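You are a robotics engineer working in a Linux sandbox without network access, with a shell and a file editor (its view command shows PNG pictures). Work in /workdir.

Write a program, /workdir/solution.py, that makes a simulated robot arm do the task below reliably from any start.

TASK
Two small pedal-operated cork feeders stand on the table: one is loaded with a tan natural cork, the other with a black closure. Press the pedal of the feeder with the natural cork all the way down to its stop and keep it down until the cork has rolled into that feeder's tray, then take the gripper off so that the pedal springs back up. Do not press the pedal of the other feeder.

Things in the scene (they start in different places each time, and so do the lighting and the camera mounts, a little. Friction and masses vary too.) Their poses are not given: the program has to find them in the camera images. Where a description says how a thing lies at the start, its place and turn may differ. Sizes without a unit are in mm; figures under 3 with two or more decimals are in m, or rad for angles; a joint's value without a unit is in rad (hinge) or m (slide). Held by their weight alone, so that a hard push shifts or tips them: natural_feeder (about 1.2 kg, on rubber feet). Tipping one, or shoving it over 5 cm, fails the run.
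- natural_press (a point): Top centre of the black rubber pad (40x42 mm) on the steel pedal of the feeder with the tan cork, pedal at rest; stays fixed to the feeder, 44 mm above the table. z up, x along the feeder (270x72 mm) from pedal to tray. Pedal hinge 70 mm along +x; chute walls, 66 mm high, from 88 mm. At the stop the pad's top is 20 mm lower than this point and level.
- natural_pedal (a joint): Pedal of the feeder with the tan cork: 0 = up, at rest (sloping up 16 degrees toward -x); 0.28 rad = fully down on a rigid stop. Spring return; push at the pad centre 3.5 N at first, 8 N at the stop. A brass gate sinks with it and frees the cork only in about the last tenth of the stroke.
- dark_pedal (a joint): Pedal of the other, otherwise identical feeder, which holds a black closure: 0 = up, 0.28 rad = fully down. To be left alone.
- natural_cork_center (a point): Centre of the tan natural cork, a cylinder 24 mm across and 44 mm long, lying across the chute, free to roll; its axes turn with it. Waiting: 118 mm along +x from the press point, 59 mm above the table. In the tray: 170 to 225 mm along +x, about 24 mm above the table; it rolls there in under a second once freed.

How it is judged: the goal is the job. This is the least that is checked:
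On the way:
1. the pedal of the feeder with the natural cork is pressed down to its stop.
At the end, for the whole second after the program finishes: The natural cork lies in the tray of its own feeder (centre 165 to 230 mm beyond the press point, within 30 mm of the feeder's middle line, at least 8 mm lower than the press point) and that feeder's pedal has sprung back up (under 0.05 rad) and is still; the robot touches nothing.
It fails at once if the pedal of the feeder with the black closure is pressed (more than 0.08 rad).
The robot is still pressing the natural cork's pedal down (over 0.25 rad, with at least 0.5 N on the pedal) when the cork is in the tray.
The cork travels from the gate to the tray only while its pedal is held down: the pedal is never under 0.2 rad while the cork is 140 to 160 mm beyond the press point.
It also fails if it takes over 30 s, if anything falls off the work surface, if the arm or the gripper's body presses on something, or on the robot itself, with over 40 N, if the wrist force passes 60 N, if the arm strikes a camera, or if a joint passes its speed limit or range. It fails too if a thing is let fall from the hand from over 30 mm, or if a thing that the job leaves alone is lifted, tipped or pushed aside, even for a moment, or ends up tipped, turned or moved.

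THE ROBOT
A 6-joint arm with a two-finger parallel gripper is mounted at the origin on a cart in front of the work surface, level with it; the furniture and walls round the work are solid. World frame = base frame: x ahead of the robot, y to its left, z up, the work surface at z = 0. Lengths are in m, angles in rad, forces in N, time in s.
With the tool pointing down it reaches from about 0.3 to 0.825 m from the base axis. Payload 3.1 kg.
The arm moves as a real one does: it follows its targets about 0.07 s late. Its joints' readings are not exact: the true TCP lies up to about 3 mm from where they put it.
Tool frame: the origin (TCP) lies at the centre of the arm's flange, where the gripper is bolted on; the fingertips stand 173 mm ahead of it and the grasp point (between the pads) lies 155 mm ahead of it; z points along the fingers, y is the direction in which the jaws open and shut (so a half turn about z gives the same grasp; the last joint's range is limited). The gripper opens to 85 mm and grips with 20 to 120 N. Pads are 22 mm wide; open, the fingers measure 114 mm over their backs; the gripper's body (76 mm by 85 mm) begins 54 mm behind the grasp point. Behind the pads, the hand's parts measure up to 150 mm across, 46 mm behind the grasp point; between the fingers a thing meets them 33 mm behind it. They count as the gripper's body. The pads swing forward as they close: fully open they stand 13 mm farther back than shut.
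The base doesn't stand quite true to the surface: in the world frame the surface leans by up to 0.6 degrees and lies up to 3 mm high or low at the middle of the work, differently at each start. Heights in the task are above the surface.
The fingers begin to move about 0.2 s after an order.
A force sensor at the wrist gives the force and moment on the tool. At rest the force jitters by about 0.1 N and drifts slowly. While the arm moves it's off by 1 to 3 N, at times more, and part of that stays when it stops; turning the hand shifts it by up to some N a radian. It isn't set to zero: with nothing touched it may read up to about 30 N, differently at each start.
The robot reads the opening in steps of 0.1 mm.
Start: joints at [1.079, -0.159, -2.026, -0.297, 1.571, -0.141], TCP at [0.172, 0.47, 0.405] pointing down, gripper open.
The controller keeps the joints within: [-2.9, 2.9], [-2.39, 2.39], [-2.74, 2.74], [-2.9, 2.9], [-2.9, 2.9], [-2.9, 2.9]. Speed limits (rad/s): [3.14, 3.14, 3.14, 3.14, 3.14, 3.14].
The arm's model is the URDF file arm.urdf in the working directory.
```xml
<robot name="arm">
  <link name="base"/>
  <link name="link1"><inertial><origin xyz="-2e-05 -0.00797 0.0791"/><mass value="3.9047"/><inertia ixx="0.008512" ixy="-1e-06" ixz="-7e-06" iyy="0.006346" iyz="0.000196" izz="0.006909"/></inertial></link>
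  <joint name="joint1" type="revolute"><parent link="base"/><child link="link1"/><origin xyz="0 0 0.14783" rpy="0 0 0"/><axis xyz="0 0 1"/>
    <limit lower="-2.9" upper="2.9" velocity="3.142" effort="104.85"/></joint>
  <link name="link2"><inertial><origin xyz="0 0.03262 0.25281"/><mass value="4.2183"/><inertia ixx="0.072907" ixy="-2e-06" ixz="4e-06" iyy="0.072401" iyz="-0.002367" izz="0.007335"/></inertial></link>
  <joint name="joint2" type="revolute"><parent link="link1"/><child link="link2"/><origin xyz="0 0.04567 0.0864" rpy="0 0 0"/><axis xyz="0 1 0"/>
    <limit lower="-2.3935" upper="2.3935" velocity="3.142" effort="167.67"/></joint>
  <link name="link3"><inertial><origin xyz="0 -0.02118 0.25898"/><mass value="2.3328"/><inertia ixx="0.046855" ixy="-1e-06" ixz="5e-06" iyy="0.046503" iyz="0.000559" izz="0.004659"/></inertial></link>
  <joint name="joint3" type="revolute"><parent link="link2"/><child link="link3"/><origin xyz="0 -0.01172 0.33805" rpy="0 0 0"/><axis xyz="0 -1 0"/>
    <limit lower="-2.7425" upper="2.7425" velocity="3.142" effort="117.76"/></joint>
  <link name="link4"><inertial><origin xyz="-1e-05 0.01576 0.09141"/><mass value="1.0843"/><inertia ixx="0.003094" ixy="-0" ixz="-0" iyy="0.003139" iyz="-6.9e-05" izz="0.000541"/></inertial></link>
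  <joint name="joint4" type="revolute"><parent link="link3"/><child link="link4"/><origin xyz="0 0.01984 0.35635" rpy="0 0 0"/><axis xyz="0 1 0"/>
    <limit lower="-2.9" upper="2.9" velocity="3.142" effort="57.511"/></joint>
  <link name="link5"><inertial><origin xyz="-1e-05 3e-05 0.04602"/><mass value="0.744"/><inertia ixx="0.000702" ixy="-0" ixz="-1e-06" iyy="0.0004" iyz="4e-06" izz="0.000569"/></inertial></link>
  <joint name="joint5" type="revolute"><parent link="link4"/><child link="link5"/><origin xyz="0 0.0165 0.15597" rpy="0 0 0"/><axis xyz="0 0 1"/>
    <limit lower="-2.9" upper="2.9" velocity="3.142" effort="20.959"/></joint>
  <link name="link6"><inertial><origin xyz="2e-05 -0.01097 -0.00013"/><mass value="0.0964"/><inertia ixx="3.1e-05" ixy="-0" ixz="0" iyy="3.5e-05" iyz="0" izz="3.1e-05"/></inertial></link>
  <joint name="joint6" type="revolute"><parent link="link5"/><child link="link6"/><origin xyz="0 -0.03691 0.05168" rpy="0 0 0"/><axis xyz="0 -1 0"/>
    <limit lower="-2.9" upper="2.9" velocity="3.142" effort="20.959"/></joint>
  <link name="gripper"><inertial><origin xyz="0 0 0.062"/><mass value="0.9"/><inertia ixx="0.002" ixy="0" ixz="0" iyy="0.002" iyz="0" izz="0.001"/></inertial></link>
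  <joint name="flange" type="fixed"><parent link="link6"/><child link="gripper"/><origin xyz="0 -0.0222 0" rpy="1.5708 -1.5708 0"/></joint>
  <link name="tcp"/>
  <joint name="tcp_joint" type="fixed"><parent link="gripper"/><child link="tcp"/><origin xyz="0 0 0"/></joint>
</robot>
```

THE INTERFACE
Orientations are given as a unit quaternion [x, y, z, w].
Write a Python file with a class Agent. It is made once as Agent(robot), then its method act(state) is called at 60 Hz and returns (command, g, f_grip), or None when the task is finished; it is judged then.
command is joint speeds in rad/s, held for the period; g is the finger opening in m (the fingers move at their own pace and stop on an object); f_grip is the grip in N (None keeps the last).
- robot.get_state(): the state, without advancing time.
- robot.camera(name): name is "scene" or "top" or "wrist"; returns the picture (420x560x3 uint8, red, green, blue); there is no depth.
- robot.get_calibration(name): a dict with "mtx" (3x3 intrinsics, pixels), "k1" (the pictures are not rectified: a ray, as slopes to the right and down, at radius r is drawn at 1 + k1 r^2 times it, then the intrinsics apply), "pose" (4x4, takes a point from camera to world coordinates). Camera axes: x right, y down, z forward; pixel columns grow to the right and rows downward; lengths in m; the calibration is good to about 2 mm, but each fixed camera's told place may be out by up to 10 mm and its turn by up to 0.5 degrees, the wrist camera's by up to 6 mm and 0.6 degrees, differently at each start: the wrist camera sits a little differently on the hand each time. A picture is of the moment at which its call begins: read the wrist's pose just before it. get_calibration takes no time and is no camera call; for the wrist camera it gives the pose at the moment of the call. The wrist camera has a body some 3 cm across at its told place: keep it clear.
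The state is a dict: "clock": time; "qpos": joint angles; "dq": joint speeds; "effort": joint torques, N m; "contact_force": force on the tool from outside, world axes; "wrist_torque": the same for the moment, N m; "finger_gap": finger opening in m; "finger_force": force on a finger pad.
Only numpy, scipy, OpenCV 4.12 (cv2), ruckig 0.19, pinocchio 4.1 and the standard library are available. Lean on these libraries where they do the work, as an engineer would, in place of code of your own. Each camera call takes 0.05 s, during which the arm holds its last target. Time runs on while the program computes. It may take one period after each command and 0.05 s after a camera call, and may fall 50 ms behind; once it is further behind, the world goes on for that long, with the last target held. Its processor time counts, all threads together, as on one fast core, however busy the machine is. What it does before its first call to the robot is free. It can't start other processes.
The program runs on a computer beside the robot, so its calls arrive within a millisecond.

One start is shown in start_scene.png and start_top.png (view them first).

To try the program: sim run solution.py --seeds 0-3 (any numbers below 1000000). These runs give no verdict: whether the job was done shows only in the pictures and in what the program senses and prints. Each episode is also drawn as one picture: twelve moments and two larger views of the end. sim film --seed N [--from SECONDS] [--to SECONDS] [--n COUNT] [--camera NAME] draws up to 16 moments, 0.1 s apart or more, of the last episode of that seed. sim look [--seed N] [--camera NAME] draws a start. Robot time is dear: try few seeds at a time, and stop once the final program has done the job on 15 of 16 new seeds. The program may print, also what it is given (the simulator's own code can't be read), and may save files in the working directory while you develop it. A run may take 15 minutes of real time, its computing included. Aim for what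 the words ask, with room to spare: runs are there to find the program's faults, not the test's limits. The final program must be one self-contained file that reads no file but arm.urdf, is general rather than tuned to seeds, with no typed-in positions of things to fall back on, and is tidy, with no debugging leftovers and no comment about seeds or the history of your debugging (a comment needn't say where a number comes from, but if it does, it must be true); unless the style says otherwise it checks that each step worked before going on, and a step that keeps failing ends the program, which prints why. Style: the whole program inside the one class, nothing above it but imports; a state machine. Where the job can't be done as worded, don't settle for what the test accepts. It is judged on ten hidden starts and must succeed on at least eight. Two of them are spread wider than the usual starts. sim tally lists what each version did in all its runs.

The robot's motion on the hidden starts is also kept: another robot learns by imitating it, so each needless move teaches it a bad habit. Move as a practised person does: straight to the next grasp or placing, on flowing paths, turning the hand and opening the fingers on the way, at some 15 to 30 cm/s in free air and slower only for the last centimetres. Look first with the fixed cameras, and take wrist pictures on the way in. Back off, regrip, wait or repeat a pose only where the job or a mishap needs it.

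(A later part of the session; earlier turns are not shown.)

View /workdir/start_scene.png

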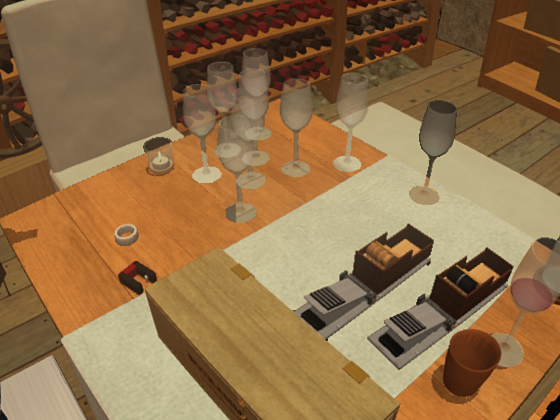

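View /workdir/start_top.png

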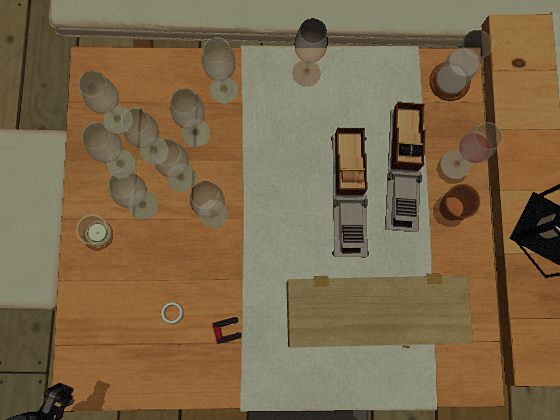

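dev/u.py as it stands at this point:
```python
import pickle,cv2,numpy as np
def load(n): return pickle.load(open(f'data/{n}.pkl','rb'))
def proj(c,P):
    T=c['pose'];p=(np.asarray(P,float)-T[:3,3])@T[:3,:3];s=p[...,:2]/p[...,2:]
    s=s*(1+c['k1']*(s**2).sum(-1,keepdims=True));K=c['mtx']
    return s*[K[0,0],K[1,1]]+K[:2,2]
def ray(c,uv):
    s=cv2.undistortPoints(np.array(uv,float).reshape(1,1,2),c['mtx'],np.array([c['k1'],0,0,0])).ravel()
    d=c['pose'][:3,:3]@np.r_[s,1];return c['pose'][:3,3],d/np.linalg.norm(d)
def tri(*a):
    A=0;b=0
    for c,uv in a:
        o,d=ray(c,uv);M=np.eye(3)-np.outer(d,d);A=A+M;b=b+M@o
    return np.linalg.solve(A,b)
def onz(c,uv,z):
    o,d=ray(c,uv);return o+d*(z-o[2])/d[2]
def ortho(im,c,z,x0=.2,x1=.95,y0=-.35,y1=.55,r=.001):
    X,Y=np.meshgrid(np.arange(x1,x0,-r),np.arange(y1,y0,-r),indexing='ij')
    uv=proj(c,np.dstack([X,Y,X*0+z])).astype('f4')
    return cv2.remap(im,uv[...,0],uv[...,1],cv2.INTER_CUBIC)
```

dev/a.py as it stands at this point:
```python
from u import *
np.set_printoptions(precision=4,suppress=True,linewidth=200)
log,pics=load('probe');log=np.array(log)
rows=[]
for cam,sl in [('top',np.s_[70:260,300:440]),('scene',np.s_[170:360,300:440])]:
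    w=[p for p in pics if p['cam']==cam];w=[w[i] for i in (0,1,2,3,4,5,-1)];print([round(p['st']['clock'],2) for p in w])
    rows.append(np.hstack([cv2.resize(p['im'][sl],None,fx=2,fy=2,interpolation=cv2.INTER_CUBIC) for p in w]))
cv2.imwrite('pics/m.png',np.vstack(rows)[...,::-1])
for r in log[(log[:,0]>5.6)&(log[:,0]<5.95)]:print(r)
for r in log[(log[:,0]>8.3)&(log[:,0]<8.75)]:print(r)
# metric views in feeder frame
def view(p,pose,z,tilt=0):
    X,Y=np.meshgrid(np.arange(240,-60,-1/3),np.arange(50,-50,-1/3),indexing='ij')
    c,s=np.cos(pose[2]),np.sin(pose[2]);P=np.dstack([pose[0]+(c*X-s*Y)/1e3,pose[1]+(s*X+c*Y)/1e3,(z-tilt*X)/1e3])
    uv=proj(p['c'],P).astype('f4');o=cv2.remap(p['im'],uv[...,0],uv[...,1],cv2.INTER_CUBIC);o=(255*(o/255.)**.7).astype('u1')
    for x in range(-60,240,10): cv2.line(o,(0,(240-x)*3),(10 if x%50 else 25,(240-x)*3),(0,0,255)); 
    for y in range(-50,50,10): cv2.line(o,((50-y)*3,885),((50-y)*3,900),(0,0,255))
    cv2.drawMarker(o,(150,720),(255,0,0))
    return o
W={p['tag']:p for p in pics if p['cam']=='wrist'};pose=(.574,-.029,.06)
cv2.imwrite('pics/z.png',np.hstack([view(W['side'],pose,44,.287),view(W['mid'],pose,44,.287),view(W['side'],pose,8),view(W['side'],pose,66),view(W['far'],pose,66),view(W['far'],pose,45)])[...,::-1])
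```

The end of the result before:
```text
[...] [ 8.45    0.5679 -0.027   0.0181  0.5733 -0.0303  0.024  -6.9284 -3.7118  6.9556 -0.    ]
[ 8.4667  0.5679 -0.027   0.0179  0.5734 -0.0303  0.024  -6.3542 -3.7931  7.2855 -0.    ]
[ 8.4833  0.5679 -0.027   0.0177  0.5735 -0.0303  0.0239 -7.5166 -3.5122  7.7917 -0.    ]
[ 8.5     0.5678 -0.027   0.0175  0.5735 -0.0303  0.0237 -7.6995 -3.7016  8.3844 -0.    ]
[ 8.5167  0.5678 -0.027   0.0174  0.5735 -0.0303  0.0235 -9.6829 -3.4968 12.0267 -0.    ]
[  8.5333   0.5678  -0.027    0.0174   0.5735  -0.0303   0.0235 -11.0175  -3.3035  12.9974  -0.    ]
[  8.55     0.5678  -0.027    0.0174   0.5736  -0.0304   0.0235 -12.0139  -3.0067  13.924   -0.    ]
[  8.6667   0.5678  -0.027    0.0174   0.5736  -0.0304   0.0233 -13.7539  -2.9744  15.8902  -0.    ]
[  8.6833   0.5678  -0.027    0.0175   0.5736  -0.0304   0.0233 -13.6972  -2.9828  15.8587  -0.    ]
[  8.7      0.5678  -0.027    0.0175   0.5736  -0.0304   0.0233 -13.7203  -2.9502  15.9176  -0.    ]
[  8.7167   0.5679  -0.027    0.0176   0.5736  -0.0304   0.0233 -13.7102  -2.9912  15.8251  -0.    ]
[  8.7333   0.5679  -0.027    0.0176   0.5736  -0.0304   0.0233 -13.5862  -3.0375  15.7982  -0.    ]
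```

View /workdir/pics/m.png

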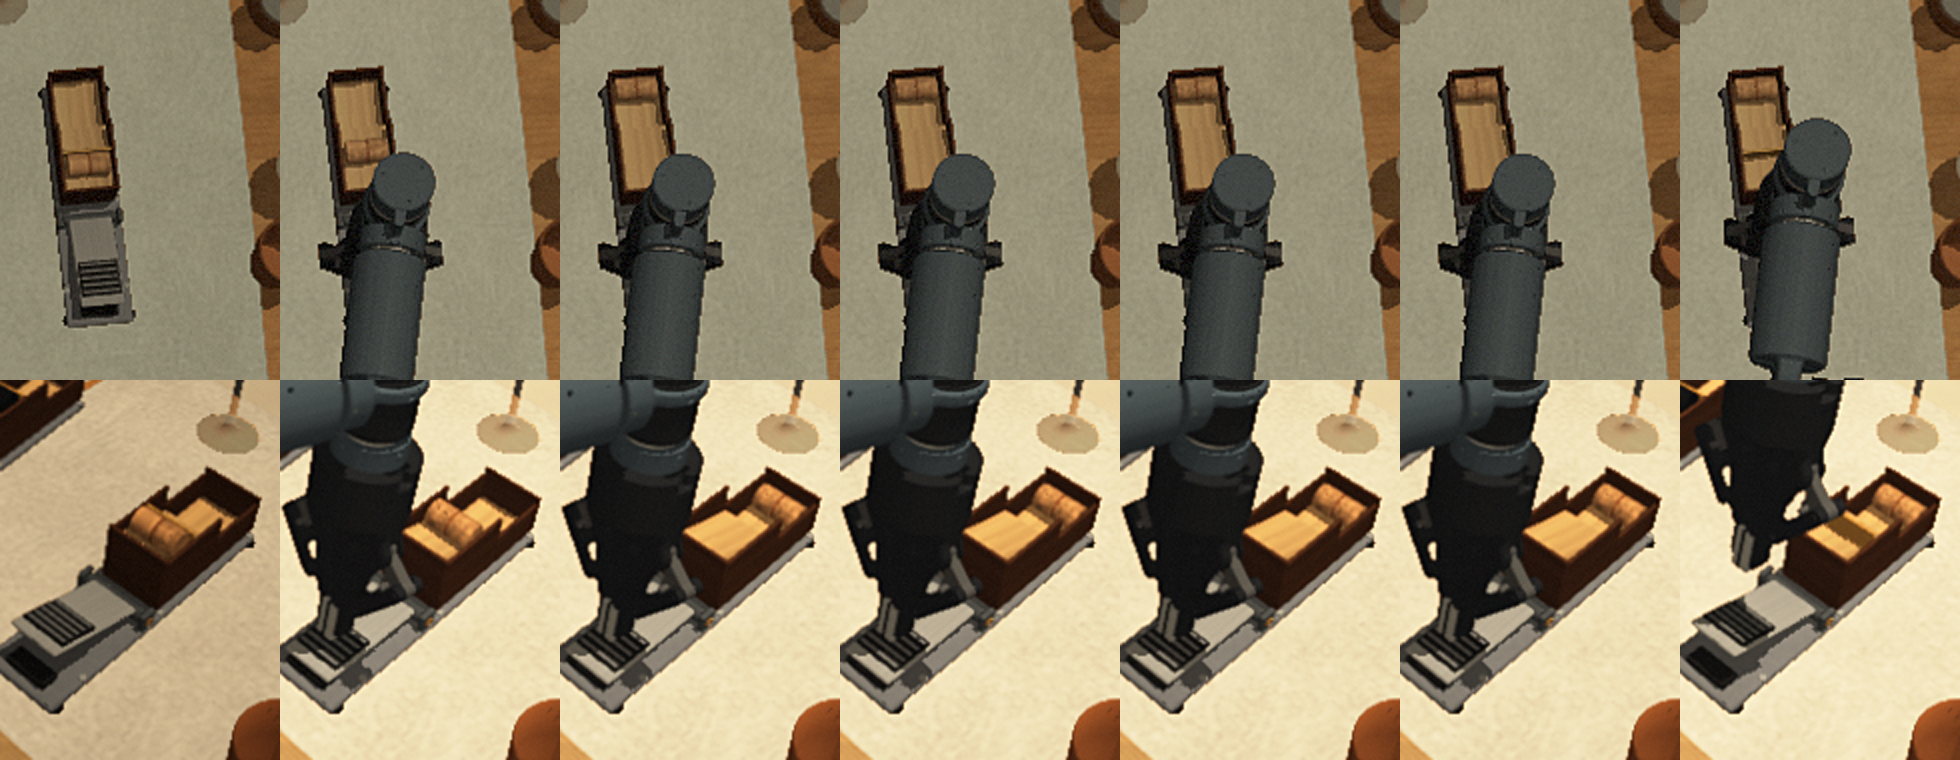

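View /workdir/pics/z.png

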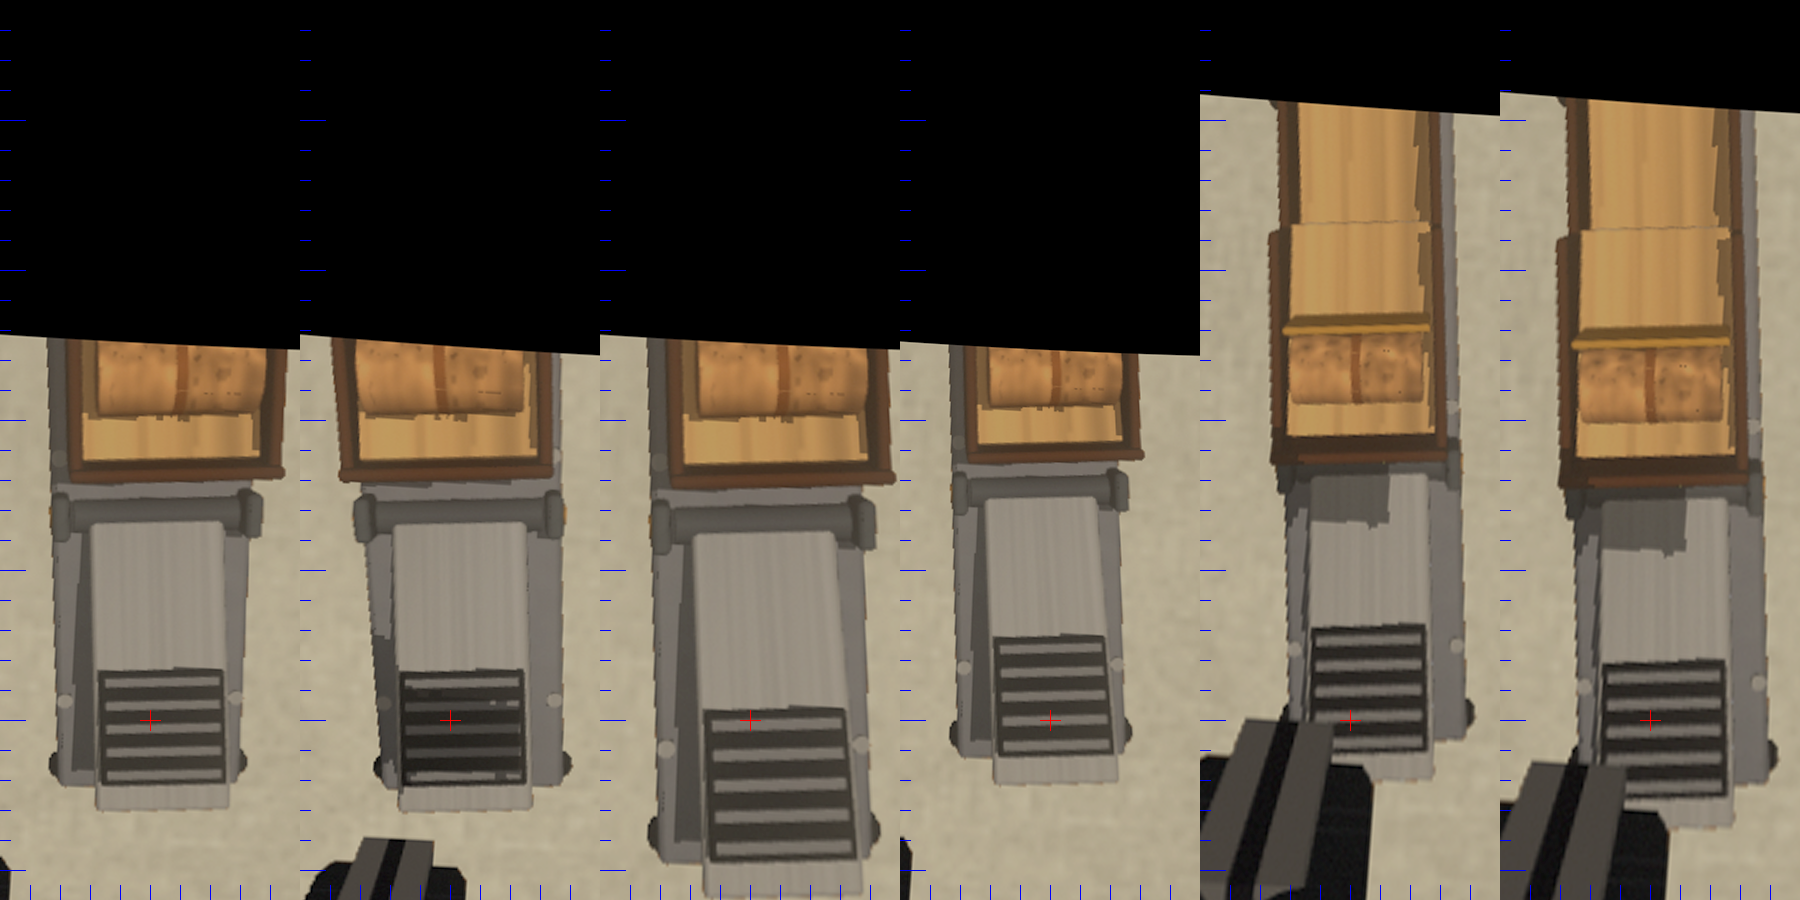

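```bash
cd /workdir; cat > solution.py <<'E'
import cv2
import numpy as np
import pinocchio as pin
from ruckig import InputParameter, Ruckig, Trajectory
from scipy.optimize import minimize


class Agent:
    """Presses the pedal of the feeder that holds the natural cork.

    States: look -> approach -> press -> hold -> release -> verify. A mishap
    leads through release and verify to a new approach, ATTEMPTS times at most.

    A feeder's pose is (x, y, z, heading) of the table point under its press
    point. The feeder's frame stands there, with x toward the tray and z up.
    """

    DT = 1 / 60
    ATTEMPTS = 3

    # The feeder (m, rad).
    PAD_HEIGHT = 0.044
    STOP_HEIGHT = 0.024
    HINGE = np.array([0.070, 0.0, 0.018])
    STROKE = 0.28
    CORK_AT_GATE = np.array([0.118, 0.0, 0.059])
    CORK_IN_TRAY_X = np.arange(0.185, 0.216, 0.005)
    CORK_IN_TRAY_Z = 0.024
    CORK_RADIUS = 0.012

    # Its parts as boxes: x, y and z ranges in mm, colour, and whether the part
    # swings with the pedal (those are given lying level, on the stop).
    STEEL, IRON, RUBBER = (150, 142, 132), (98, 95, 92), (30, 30, 28)
    WALL, FLOOR, TABLE = (55, 26, 14), (180, 135, 75), (165, 155, 125)
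    PARTS = [
        ((-44, 228), (-36, 36), (2, 8), IRON, False),
        ((-38, -20), (-18, 18), (8, 15), RUBBER, False),
        ((88, 92), (-30, 30), (8, 66), WALL, False),
        ((88, 165), (26, 30), (8, 66), WALL, False),
        ((88, 165), (-30, -26), (8, 66), WALL, False),
        ((165, 228), (26, 30), (8, 46), WALL, False),
        ((165, 228), (-30, -26), (8, 46), WALL, False),
        ((224, 228), (-30, 30), (8, 46), WALL, False),
        ((92, 130), (-26, 26), (8, 49), FLOOR, False),
        ((130, 167), (-26, 26), (8, 41), FLOOR, False),
        ((167, 224), (-26, 26), (8, 13), FLOOR, False),
        ((-32, 68), (-22, 22), (18, 22), STEEL, True),
        ((-24, 16), (-21, 21), (22, 24), RUBBER, True),
        *[((x, x + 3), (-19, 19), (24, 24.2), (125, 120, 112), True) for x in range(-22, 14, 8)],
    ]

    # Vision.
    MAP_STEP = 0.005            # m per cell of the table map
    MAP_CENTRE = np.array([0.6, 0.0])
    MAP_CELLS = 200
    MIN_FIT = 0.3               # least edge agreement (0..1) that counts as a feeder
    MIN_CORK_CONTRAST = 1.5     # least brightness ratio of natural cork to black closure
    MIN_REDDENING = 0.04        # least rise of log(red / green) that a cork gives the tray

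    # Motion (m, s, rad).
    FINGERTIP = 0.173
    SERVO_LAG = 0.085
    TRACKING_GAIN = 3.0
    MAX_JOINT_SPEED = 2.0
    CRUISE_SPEED = 0.28
    TOUCH_SPEED = 0.05
    HOVER = 0.17                # the corner of the way in, back along the fingers from the pad
    PICTURE_DISTANCE = 0.11     # path left when the wrist picture is taken
    STANDOFF = 0.014            # height over the pad at which force control takes over
    RETREAT = 0.04              # how far the fingertips withdraw from the risen pad

    # Forces (N).
    BUMP_FORCE = 15.0
    STOP_FORCE = 13.0
    HOLD_FORCE = 16.0
    GRIP_FORCE = 60.0

    def __init__(self, robot):
        cv2.setNumThreads(1)
        self.robot = robot
        self.model = pin.buildModelFromUrdf("arm.urdf")
        self.data = self.model.createData()
        self.tcp = self.model.getFrameId("tcp")
        self.template = self._plan_view()
        self.state = self._look
        self.clock = self.entered = 0.0
        self.failures = 0
        self.raw_force = self.tare = None
        self.views = {}
        self.reached_stop = self.delivered = False

    def act(self, state):
        self.clock = state["clock"]
        self._sense(state)
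        twist = self.state()
        if twist is None:
            return None
        speeds = np.linalg.solve(self.jacobian, twist)
        speeds /= max(1.0, np.abs(speeds).max() / self.MAX_JOINT_SPEED)
        return speeds, 0.0, self.GRIP_FORCE

    # ------------------------------------------------------------------ states
    # Each returns the fingertips' twist for this period, or None to finish.

    def _look(self):
        """Find both feeders with the fixed cameras and pick the natural cork's."""
        shots = {name: self._shoot(name) for name in ("top", "scene")}
        feeders = self._find_feeders(shots)
        if len(feeders) < 2:
            return self._look_again("the fixed cameras do not show two feeders")
        tones = [np.mean([self._cork_tone(shots[name], pose) for name, pose in poses.items()])
                 for poses in feeders]
        if abs(tones[0] - tones[1]) < np.log(self.MIN_CORK_CONTRAST):
            return self._look_again("the natural cork cannot be told from the black closure")
        poses = feeders[int(np.argmax(tones))]
        self.views = {name: (pose, self._tray_redness(shots[name], pose)) for name, pose in poses.items()}
        self.feeder = np.mean(list(poses.values()), axis=0)
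        self.attitude = self._pressing_attitude()
        return self._begin_approach([self._pad() - self.HOVER * self.attitude[:, 2]])

    def _approach(self):
        """Sweep over to the pad, shutting the fingers; a wrist picture trims the aim."""
        if np.linalg.norm(self.force) > self.BUMP_FORCE:
            return self._back_off("the hand met something on the way to the pedal")
        self.tare += 0.06 * self.force
        if not self.aimed and self.lengths[-1] - self.travelled < self.PICTURE_DISTANCE:
            if not self._aim():
                return self._back_off("the wrist camera does not show the pedal")
        if self.path_time < self.timing.duration:
            return self._follow_path()
        if self.gap > 0.005:
            return self._back_off("the fingers did not shut")
        return self._enter(self._press)

    def _press(self):
        """Push along the pedal's arc, slowing as the spring stiffens, until the stop."""
        above_stop = self.tip[2] - self.STOP_HEIGHT
        if self.force[2] > self.STOP_FORCE:
            if above_stop > 0.013:
                return self._back_off("the fingers were blocked above the pedal's stop")
            self.reached_stop = True
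            self.sightings = 0
            self.next_look = self.clock + 0.35
            return self._enter(self._hold)
        if above_stop < -0.012 or self.clock - self.entered > 4.0:
            return self._back_off("the pedal's stop was not felt")
        return self._push(np.clip(0.005 * (self.STOP_FORCE - self.force[2]), 0.015, self.TOUCH_SPEED))

    def _hold(self):
        """Keep the pedal on its stop until two looks running show the cork in the tray."""
        if self.clock >= self.next_look:
            self.sightings = self.sightings + 1 if self._cork_in_tray() else 0
            self.next_look = self.clock + 0.25
            if self.sightings == 2:
                self.delivered = True
                return self._begin_release()
        if self.clock - self.entered > 2.0:
            return self._back_off("the cork was not seen in the tray")
        return self._push(np.clip(0.0005 * (self.HOLD_FORCE - self.force[2]), -0.005, 0.005))

    def _release(self):
        """Let the pedal rise under the fingers, then draw clear of it."""
        if self.path_time < self.timing.duration + self.SERVO_LAG:
            return self._follow_path()
        return self._enter(self._verify)

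    def _verify(self):
        """Finish if the cork is delivered and the pedal is up; otherwise try again."""
        self.delivered = self.delivered or (self.reached_stop and self._cork_in_tray())
        if not self.delivered:
            if self.failures >= self.ATTEMPTS:
                return self._finish(f"Gave up: {self.trouble}.")
            return self._begin_approach([])
        if self._pedal_is_up():
            return self._finish("Done: the natural cork is in its tray and the pedal is back up.")
        if self.clock - self.entered > 1.0:
            return self._finish("Gave up: the cork is in its tray, but the pedal was not seen to rise.")
        return np.zeros(6)

    # ------------------------------------------------------------- transitions

    def _enter(self, state):
        self.state, self.entered = state, self.clock
        return state()

    def _begin_approach(self, via):
        self.aimed = False
        goal = self._pad() + [0.0, 0.0, self.STANDOFF]
        self._plan_path([*via, goal], self.attitude, self.TOUCH_SPEED)
        return self._enter(self._approach)

    def _begin_release(self):
        rise = max(self.PAD_HEIGHT + 0.005 - self.tip[2], 0.005)
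        risen = self.tip + rise * self._arc_direction(self.tip[2] + rise / 2)
        self._plan_path([risen, risen - self.RETREAT * self.rotation[:, 2]], self.rotation, 0.0)
        return self._enter(self._release)

    def _note_failure(self, trouble):
        self.failures += 1
        self.trouble = trouble
        print(f"Attempt {self.failures} failed: {trouble}.")

    def _look_again(self, trouble):
        self._note_failure(trouble)
        return np.zeros(6) if self.failures < self.ATTEMPTS else self._finish(f"Gave up: {trouble}.")

    def _back_off(self, trouble):
        self._note_failure(trouble)
        return self._begin_release()

    @staticmethod
    def _finish(message):
        print(message)
        return None

    # ------------------------------------------------------------------ motion

    def _sense(self, state):
        """Update the fingertips' pose and Jacobian, and the smoothed, tared force."""
        q = np.asarray(state["qpos"], float)
        self.jacobian = pin.computeFrameJacobian(self.model, self.data, q, self.tcp, pin.LOCAL_WORLD_ALIGNED)
        pin.framesForwardKinematics(self.model, self.data, q)
        flange = self.data.oMf[self.tcp]
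        self.rotation = flange.rotation.copy()
        lever = self.FINGERTIP * self.rotation[:, 2]
        self.tip = flange.translation + lever
        self.jacobian[:3] -= pin.skew(lever) @ self.jacobian[3:]
        self.gap = state["finger_gap"]
        reading = np.array(state["contact_force"], float)
        if self.tare is None:
            self.raw_force, self.tare = reading.copy(), reading.copy()
        self.raw_force += 0.6 * (reading - self.raw_force)
        self.force = self.raw_force - self.tare

    def _pad(self):
        return np.array([*self.feeder[:2], self.PAD_HEIGHT])

    def _pressing_attitude(self):
        """Fingers down, camera ahead, and the hand leaning a little forward and toward
        the middle of the table, away from what stands before and beside the feeders."""
        inward = np.clip(1.5 * self.feeder[1], -0.3, 0.3)
        return pin.rpy.rpyToMatrix(inward, 0.14, 0.0) @ np.diag([1.0, -1.0, -1.0])

    def _plan_path(self, waypoints, attitude, end_speed):
        """Plan from here to the last waypoint, rounding the corner at the first."""
        corner, goal = waypoints[0], waypoints[-1]
        legs = np.array([self.tip - corner, goal - corner])
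        spans = np.maximum(np.linalg.norm(legs, axis=1), 1e-9)
        entry, leave = corner + legs * (np.minimum(0.8 * spans, 0.14) / spans)[:, None]
        u = np.linspace(0.0, 1.0, 200)[:, None]
        bend = (1 - u) ** 2 * entry + 2 * u * (1 - u) * corner + u ** 2 * leave
        self.points = np.vstack([self.tip, bend, goal])
        self.lengths = np.r_[0.0, np.cumsum(np.linalg.norm(np.diff(self.points, axis=0), axis=1))]

        request = InputParameter(1)
        request.target_position, request.target_velocity = [self.lengths[-1]], [end_speed]
        request.max_velocity, request.max_jerk = [self.CRUISE_SPEED], [4.0]
        request.max_acceleration, request.min_acceleration = [0.7], [-0.4]
        self.timing = Trajectory(1)
        Ruckig(1).calculate(request, self.timing)

        self.first_rotation = self.rotation
        self.turn = pin.log3(attitude @ self.rotation.T)
        self.trim, self.trim_from = np.zeros(3), 0.0
        self.path_time = self.travelled = 0.0
        self.ordered = self.expected = np.r_[self.tip, 0.0, 0.0, 0.0]
        self.last_step = self.clock

    @staticmethod
    def _ease(value, start, end):
        u = np.clip((value - start) / max(end - start, 1e-6), 0.0, 1.0)
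        return u * u * (3 - 2 * u)

    def _follow_path(self):
        """Step along the path, correcting against where the lagging arm should be by now."""
        catch_up = min((self.clock - self.last_step) / self.SERVO_LAG, 1.0)
        self.expected = self.expected + catch_up * (self.ordered - self.expected)
        self.last_step = self.clock
        turned = pin.exp3(self.expected[3:]) @ self.first_rotation
        error = np.r_[self.expected[:3] - self.tip, pin.log3(turned @ self.rotation.T)]

        self.path_time += self.DT
        self.travelled = self.timing.at_time(min(self.path_time, self.timing.duration))[0][0]
        position = np.array([np.interp(self.travelled, self.lengths, axis) for axis in self.points.T])
        position += self.trim * self._ease(self.travelled, self.trim_from, self.lengths[-1])
        turn = self.turn * self._ease(self.travelled, 0.0, 0.85 * self.lengths[-1])
        previous, self.ordered = self.ordered, np.r_[position, turn]
        return (self.ordered - previous) / self.DT + self.TRACKING_GAIN * error

    def _arc_direction(self, height):
        """The pad's travel per unit of rise as it swings about the hinge."""
        slope = np.clip((height - self.HINGE[2]) / self.HINGE[0], 0.1, 0.35)
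        return self._to_world([slope, 0.0, 1.0], [0.0, 0.0, 0.0, self.feeder[3]])

    def _push(self, speed):
        """Move down the pad's arc, giving way to sideways drag."""
        velocity = -speed * self._arc_direction(self.tip[2])
        drag = self.force[:2] - np.clip(self.force[:2], -1.5, 1.5)
        velocity[:2] += np.clip(0.001 * drag, -0.005, 0.005)
        return np.r_[velocity, 0.0, 0.0, 0.0]

    # ------------------------------------------------------- vision: questions

    def _find_feeders(self, shots):
        """The two best feeders, each as {camera: its pose by that camera}."""
        slopes = {name: self._slopes(shot) for name, shot in shots.items()}
        fits = [self._fit(shots["top"], slopes["top"], guess, 0.016) for guess in self._search(shots["top"])]
        feeders = []
        for score, pose in sorted(fits, key=lambda fit: -fit[0])[:2]:
            if score > self.MIN_FIT:
                feeders.append({"top": pose})
                score, pose = self._fit(shots["scene"], slopes["scene"], pose, 0.036)
                if score > self.MIN_FIT:
                    feeders[-1]["scene"] = pose
        return feeders

    def _cork_tone(self, shot, pose):
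        """Log brightness of whatever waits at the gate."""
        colours = self._cork_colours(shot, pose, self.CORK_AT_GATE[None])
        return np.log(np.median(colours.mean(axis=-1)) + 4.0)

    def _tray_redness(self, shot, pose):
        """log(red / green) at places along the tray: cork is redder than the tray's wood."""
        centres = np.array([(x, 0.0, self.CORK_IN_TRAY_Z) for x in self.CORK_IN_TRAY_X])
        colours = self._cork_colours(shot, pose, centres).mean(axis=1) + 4.0
        return np.log(colours[:, 0] / colours[:, 1])

    def _cork_in_tray(self):
        return any((self._tray_redness(self._shoot(name), pose) - empty).max() > self.MIN_REDDENING
                   for name, (pose, empty) in self.views.items())

    def _aim(self):
        """Locate the pad with the wrist camera and bend the rest of the path to it."""
        shot = self._shoot("wrist")
        score, pose = self._fit(shot, self._slopes(shot), self.feeder, 0.03, free_height=True)
        if score > self.MIN_FIT:
            self.trim, self.trim_from = np.r_[pose[:2] - self.feeder[:2], 0.0], self.travelled
            self.feeder, self.aimed = pose, True
        return self.aimed

    def _pedal_is_up(self):
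        """Whether the wrist picture agrees best with a pedal at rest."""
        shot = self._shoot("wrist")
        slopes = self._slopes(shot)
        scores = [self._fit(shot, slopes, self.feeder, 0.006, pedal, free_height=True)[0]
                  for pedal in (0.0, self.STROKE / 2, self.STROKE)]
        return np.argmax(scores) == 0 and scores[0] > self.MIN_FIT

    # ----------------------------------------------------------- vision: tools

    def _shoot(self, name):
        shot = dict(self.robot.get_calibration(name))
        shot["picture"] = self.robot.camera(name).astype(np.float32)
        return shot

    @staticmethod
    def _to_world(points, pose):
        return np.asarray(points) @ pin.rpy.rpyToMatrix(0.0, 0.0, pose[3]).T + pose[:3]

    @staticmethod
    def _project(shot, points):
        local = (points - shot["pose"][:3, 3]) @ shot["pose"][:3, :3]
        x, y = local[..., 0] / local[..., 2], local[..., 1] / local[..., 2]
        stretch, matrix = 1 + shot["k1"] * (x * x + y * y), shot["mtx"]
        return np.stack([matrix[0, 0] * x * stretch + matrix[0, 2],
                         matrix[1, 1] * y * stretch + matrix[1, 2]], axis=-1).astype(np.float32)

    def _sample(self, shot, image, points):
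        """The image's values where a 2-D array of world points appears."""
        return cv2.remap(image, self._project(shot, points), None, cv2.INTER_LINEAR)

    def _cork_colours(self, shot, pose, centres):
        """Colours on the upper, camera-facing side of a cork at each centre."""
        sight = shot["pose"][:3, 3] - self._to_world(centres[0], pose)
        facing = sight / np.linalg.norm(sight) + [0.0, 0.0, 1.0]
        patch = np.array([(x, y, 0.0) for x in (-0.004, 0.0, 0.004) for y in np.linspace(-0.016, 0.016, 12)])
        points = self._to_world(centres[:, None] + patch, pose) + self.CORK_RADIUS * facing / np.linalg.norm(facing)
        return self._sample(shot, shot["picture"], points)

    def _render(self, origins, rays, pedal):
        """Cast rays, given in the feeder's frame, at its parts: colours and distances."""
        colours = np.full(rays.shape, self.TABLE, np.float32)
        depth = np.full(rays.shape[:-1], np.inf, np.float32)
        swing = pin.rpy.rpyToMatrix(0.0, self.STROKE - pedal, 0.0)
        frames = {False: (origins, rays), True: ((origins - self.HINGE) @ swing + self.HINGE, rays @ swing)}
        frames = {key: [np.moveaxis(np.broadcast_to(a, rays.shape), -1, 0).astype(np.float32, order="C")
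                        for a in (start, 1 / (direction + 1e-9))] for key, (start, direction) in frames.items()}
        for *ranges, colour, swings in self.PARTS:
            start, inverse = frames[swings]
            low, high = (np.float32(ranges).T[..., None, None] / 1000 - start) * inverse
            near, far = np.minimum(low, high).max(axis=0), np.maximum(low, high).min(axis=0)
            hit = (near < far) & (near < depth)
            colours[hit], depth[hit] = colour, near[hit]
        return colours, depth

    @staticmethod
    def _tone_and_warmth(colours):
        red, green, blue = cv2.split(colours + 8.0)
        return np.log(red + green + blue), np.log(red / blue)

    def _plan_view(self):
        """The feeder from straight above, at the table map's scale; its first cell
        lies 40 mm before and 30 mm to the right of the press point."""
        fine = self.MAP_STEP / 5
        x, y = np.meshgrid((np.arange(270) - 42) * fine, (np.arange(65) - 32) * fine)
        origins = np.dstack([x, y, np.ones_like(x)])
        colours, _ = self._render(origins, np.broadcast_to([0.0, 0.0, -1.0], origins.shape), 0.0)
        return self._tone_and_warmth(cv2.resize(colours, None, fx=0.2, fy=0.2, interpolation=cv2.INTER_AREA))

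    def _search(self, shot):
        """Rough poses of the three most feeder-like things on a map of the table."""
        middle = (self.MAP_CELLS - 1) / 2
        axis = (np.arange(self.MAP_CELLS) - middle) * self.MAP_STEP
        x, y = np.meshgrid(axis + self.MAP_CENTRE[0], axis + self.MAP_CENTRE[1])
        smooth = cv2.GaussianBlur(shot["picture"], (0, 0), 1.0)
        maps = self._tone_and_warmth(self._sample(shot, smooth, np.dstack([x, y, np.full_like(x, self.PAD_HEIGHT)])))
        peaks = []
        for degrees in range(-90, 91, 6):
            turn = cv2.getRotationMatrix2D((middle, middle), degrees, 1.0)
            match = sum(cv2.matchTemplate(cv2.warpAffine(layer, turn, layer.shape, borderMode=cv2.BORDER_REPLICATE),
                                          template, cv2.TM_CCOEFF_NORMED)
                        for layer, template in zip(maps, self.template))
            for _ in range(3):
                _, score, _, cell = cv2.minMaxLoc(match)
                cv2.circle(match, cell, 12, -2.0, -1)
                offset = (np.array(cell) - middle) * self.MAP_STEP + [0.040, 0.030]
                peaks.append((score, np.r_[offset @ turn[:, :2] + self.MAP_CENTRE, 0.0, np.radians(degrees)]))
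        poses = []
        for _, pose in sorted(peaks, key=lambda peak: -peak[0]):
            if all(np.linalg.norm(self._to_world(self.HINGE, pose) - self._to_world(self.HINGE, other)) > 0.06
                   for other in poses):
                poses.append(pose)
                if len(poses) == 3:
                    break
        return poses

    @staticmethod
    def _gradient(colours, blur):
        tone = cv2.GaussianBlur(np.log(colours.sum(axis=-1) + 24.0), (0, 0), blur)
        return np.dstack([cv2.Sobel(tone, cv2.CV_32F, 1, 0), cv2.Sobel(tone, cv2.CV_32F, 0, 1)]) / 8

    def _slopes(self, shot):
        """Gradient of log brightness, levelled off so that light and shadow matter little."""
        gradient = self._gradient(shot["picture"], 1.2)
        return gradient / np.hypot(cv2.magnitude(gradient[..., 0], gradient[..., 1]), 0.08)[..., None]

    def _model_edges(self, shot, pose, pedal):
        """Edges the camera should see: points in the feeder's frame, and the
        directions in the picture in which brightness rises across them."""
        bounds = [(x, y, z) for x in (-0.05, 0.235) for y in (-0.042, 0.042) for z in (0.0, 0.07)]
        corners = self._project(shot, self._to_world(bounds, pose))
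        size = shot["picture"].shape[1::-1]
        low, high = np.clip([corners.min(axis=0), corners.max(axis=0)], 0, size)
        step = max(1.0, np.sqrt(np.prod(high - low) / 14000))
        pixels = np.dstack(np.meshgrid(*(np.arange(a, b + step, step) for a, b in zip(low, high))))
        flat = cv2.undistortPoints(pixels.reshape(-1, 1, 2), shot["mtx"], np.array([shot["k1"], 0.0, 0.0, 0.0]))
        heading = pin.rpy.rpyToMatrix(0.0, 0.0, pose[3])
        rays = np.dstack([flat.reshape(pixels.shape), np.ones(pixels.shape[:2])]) @ shot["pose"][:3, :3].T @ heading
        origin = (shot["pose"][:3, 3] - pose[:3]) @ heading
        colours, depth = self._render(origin, rays, pedal)
        gradient = self._gradient(colours, 0.8)
        strength = np.linalg.norm(gradient, axis=-1)
        nearest = cv2.erode(np.minimum(depth, 9.0), np.ones((3, 3), np.uint8))
        edge = (strength > 0.1) & (nearest < 9.0)
        points, normals = origin + rays[edge] * nearest[edge][:, None], gradient[edge] / strength[edge][:, None]
        keep = np.random.default_rng(0).permutation(len(points))[:600]
        return points[keep], normals[keep]

    def _fit(self, shot, slopes, guess, reach, pedal=0.0, free_height=False):
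        """Fit the feeder's edges to a picture, within reach of a guess: (agreement, pose)."""
        points, normals = self._model_edges(shot, guess, pedal)
        if len(points) < 100:
            return 0.0, guess

        def agreement(world):
            return np.einsum("pek,ek->p", self._sample(shot, slopes, world), normals) / len(points)

        axis = np.arange(-reach, reach + 1e-6, 0.003)
        shifts = np.array([(x, y, 0.0) for x in axis for y in axis])
        best = shifts[np.argmax(agreement(self._to_world(points, guess) + shifts[:, None]))]
        start = guess + np.r_[best, 0.0]
        units = np.diag([0.003, 0.003, 0.006, 0.025])[[0, 1, 2, 3] if free_height else [0, 1, 3]]
        count = len(units)
        result = minimize(lambda p: -agreement(self._to_world(points, start + p @ units)[None])[0],
                          np.zeros(count), method="Nelder-Mead",
                          options={"initial_simplex": np.eye(count + 1, count), "xatol": 0.05, "maxfev": 120})
        return -result.fun, start + result.x @ units
E
cat > dev/v.py <<'E'
import sys,time;sys.path.insert(0,'.')
from u import *
from solution import Agent
np.set_printoptions(precision=4,suppress=True,linewidth=200)
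def shot(c,im): return dict(c,picture=im.astype('f4'))
def draw(A,sh,pose,im,col=(0,255,0),k=2):
    P,n=A._model_edges(sh,pose,0);uv=A._project(sh,A._to_world(P,pose))
    for p in uv[:300]: cv2.circle(im,tuple(((p+.5)*k).astype(int).tolist()),1,col,-1)
if __name__=='__main__':
  A=Agent(None);ims=[]
  for i in sys.argv[1:]:
    d=load(i);sh={n:shot(d[n+'_c'],d[n]) for n in ('top','scene')}
    t=time.process_time();F=A._find_feeders(sh);t=time.process_time()-t
    sl={n:A._slopes(sh[n]) for n in sh};out=[]
    for g in A._search(sh['top']):
        s,p=A._fit(sh['top'],sl['top'],g,.016);s2,p2=A._fit(sh['scene'],sl['scene'],p,.036)
        out.append('%.2f/%.2f %s d%s t%.2f/%.2f'%(s,s2,p[[0,1,3]].round(3),((p2-p)[[0,1,3]]*1e3).round(),A._cork_tone(sh['top'],p),A._cork_tone(sh['scene'],p2)))
    print(i,'%.2fs'%t,' | '.join(out[:2]),'|',out[2][:9])
    im={n:cv2.resize(d[n],None,fx=2,fy=2) for n in sh}
    for f in F:
        for n,p in f.items(): draw(A,sh[n],p,im[n])
    ims.append(np.hstack([im['top'][150:650,380:900],im['scene'][250:750,330:1050]]))
  cv2.imwrite('pics/m.png',np.vstack([ims[j] for j in range(len(ims))[-3:]])[...,::-1])
E
OMP_NUM_THREADS=1 python dev/v.py s0 s1 s2 s3 s4 s5 s6 s9 s10 s7 s8 s11
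```

View /workdir/pics/m.png

```text
s0 0.28s 0.78/0.71 [ 0.545  0.141 -0.361] d[ -2.   5. -12.] t4.49/4.63 | 0.15/0.00 [ 0.237 -0.436  1.651] d[0. 0. 0.] t4.58/1.39 | 0.14/0.09
s1 0.26s 0.79/0.73 [ 0.566 -0.022  0.084] d[ 10. -14. -15.] t4.65/4.83 | 0.02/0.00 [ 0.108 -0.399 -0.124] d[0. 0. 0.] t3.70/1.39 | 0.73/0.71
s2 0.25s 0.76/0.70 [ 0.56   0.212 -0.314] d[-14.   4. -17.] t4.57/4.70 | 0.24/0.00 [ 0.171 -0.443  1.574] d[0. 0. 0.] t4.22/1.39 | 0.07/0.12
s3 0.26s 0.75/0.62 [ 0.558 -0.165 -0.082] d[-4.  8.  1.] t4.46/4.53 | 0.35/0.00 [ 0.149 -0.388 -0.031] d[0. 0. 0.] t4.65/1.39 | 0.72/0.69
s4 0.28s 0.69/0.71 [ 0.592  0.073 -0.314] d[  8.   3. -16.] t4.66/4.75 | 0.32/0.00 [ 0.138 -0.369 -0.056] d[0. 0. 0.] t4.72/1.39 | 0.75/0.65
s5 0.27s 0.76/0.68 [ 0.555 -0.039 -0.21 ] d[  5.  -1. -15.] t4.74/5.04 | 0.20/0.00 [ 0.184 -0.442  1.57 ] d[0. 0. 0.] t4.20/1.39 | 0.74/0.68
s6 0.26s 0.66/0.65 [ 0.495  0.178 -0.178] d[  6.  15. -18.] t4.52/4.76 | 0.06/0.00 [ 0.152 -0.419 -0.083] d[0. 0. 0.] t4.60/1.39 | 0.69/0.71
s9 0.28s 0.79/0.63 [ 0.532 -0.141 -0.001] d[-14.   2.  -1.] t4.72/4.90 | 0.70/0.65 [0.531 0.147 0.22 ] d[-14.   4. -10.] t3.43/2.97 | 0.14/0.12
s10 0.26s 0.73/0.70 [ 0.569  0.034 -0.273] d[  9.   6. -29.] t4.67/4.82 | 0.03/0.00 [ 0.12  -0.426 -0.024] d[0. 0. 0.] t4.49/1.39 | 0.77/0.70
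s7 0.21s 0.73/0.66 [ 0.537  0.038 -0.243] d[ -8.   0. -14.] t4.47/4.81 | 0.04/0.00 [ 0.156 -0.428 -0.093] d[0. 0. 0.] t4.54/1.39 | 0.05/0.05
s8 0.21s 0.61/0.64 [0.425 0.247 0.   ] d[7. 1. 0.] t4.71/4.91 | 0.20/0.00 [ 0.231 -0.445  1.644] d[0. 0. 0.] t4.69/1.39 | 0.12/0.06
s11 0.27s 0.77/0.65 [ 0.429  0.235 -0.343] d[ 1. -9.  3.] t4.43/4.44 | 0.06/0.07 [ 0.717  0.502 -0.696] d[ -5.  26. -43.] t4.58/4.57 | 0.75/0.54
```

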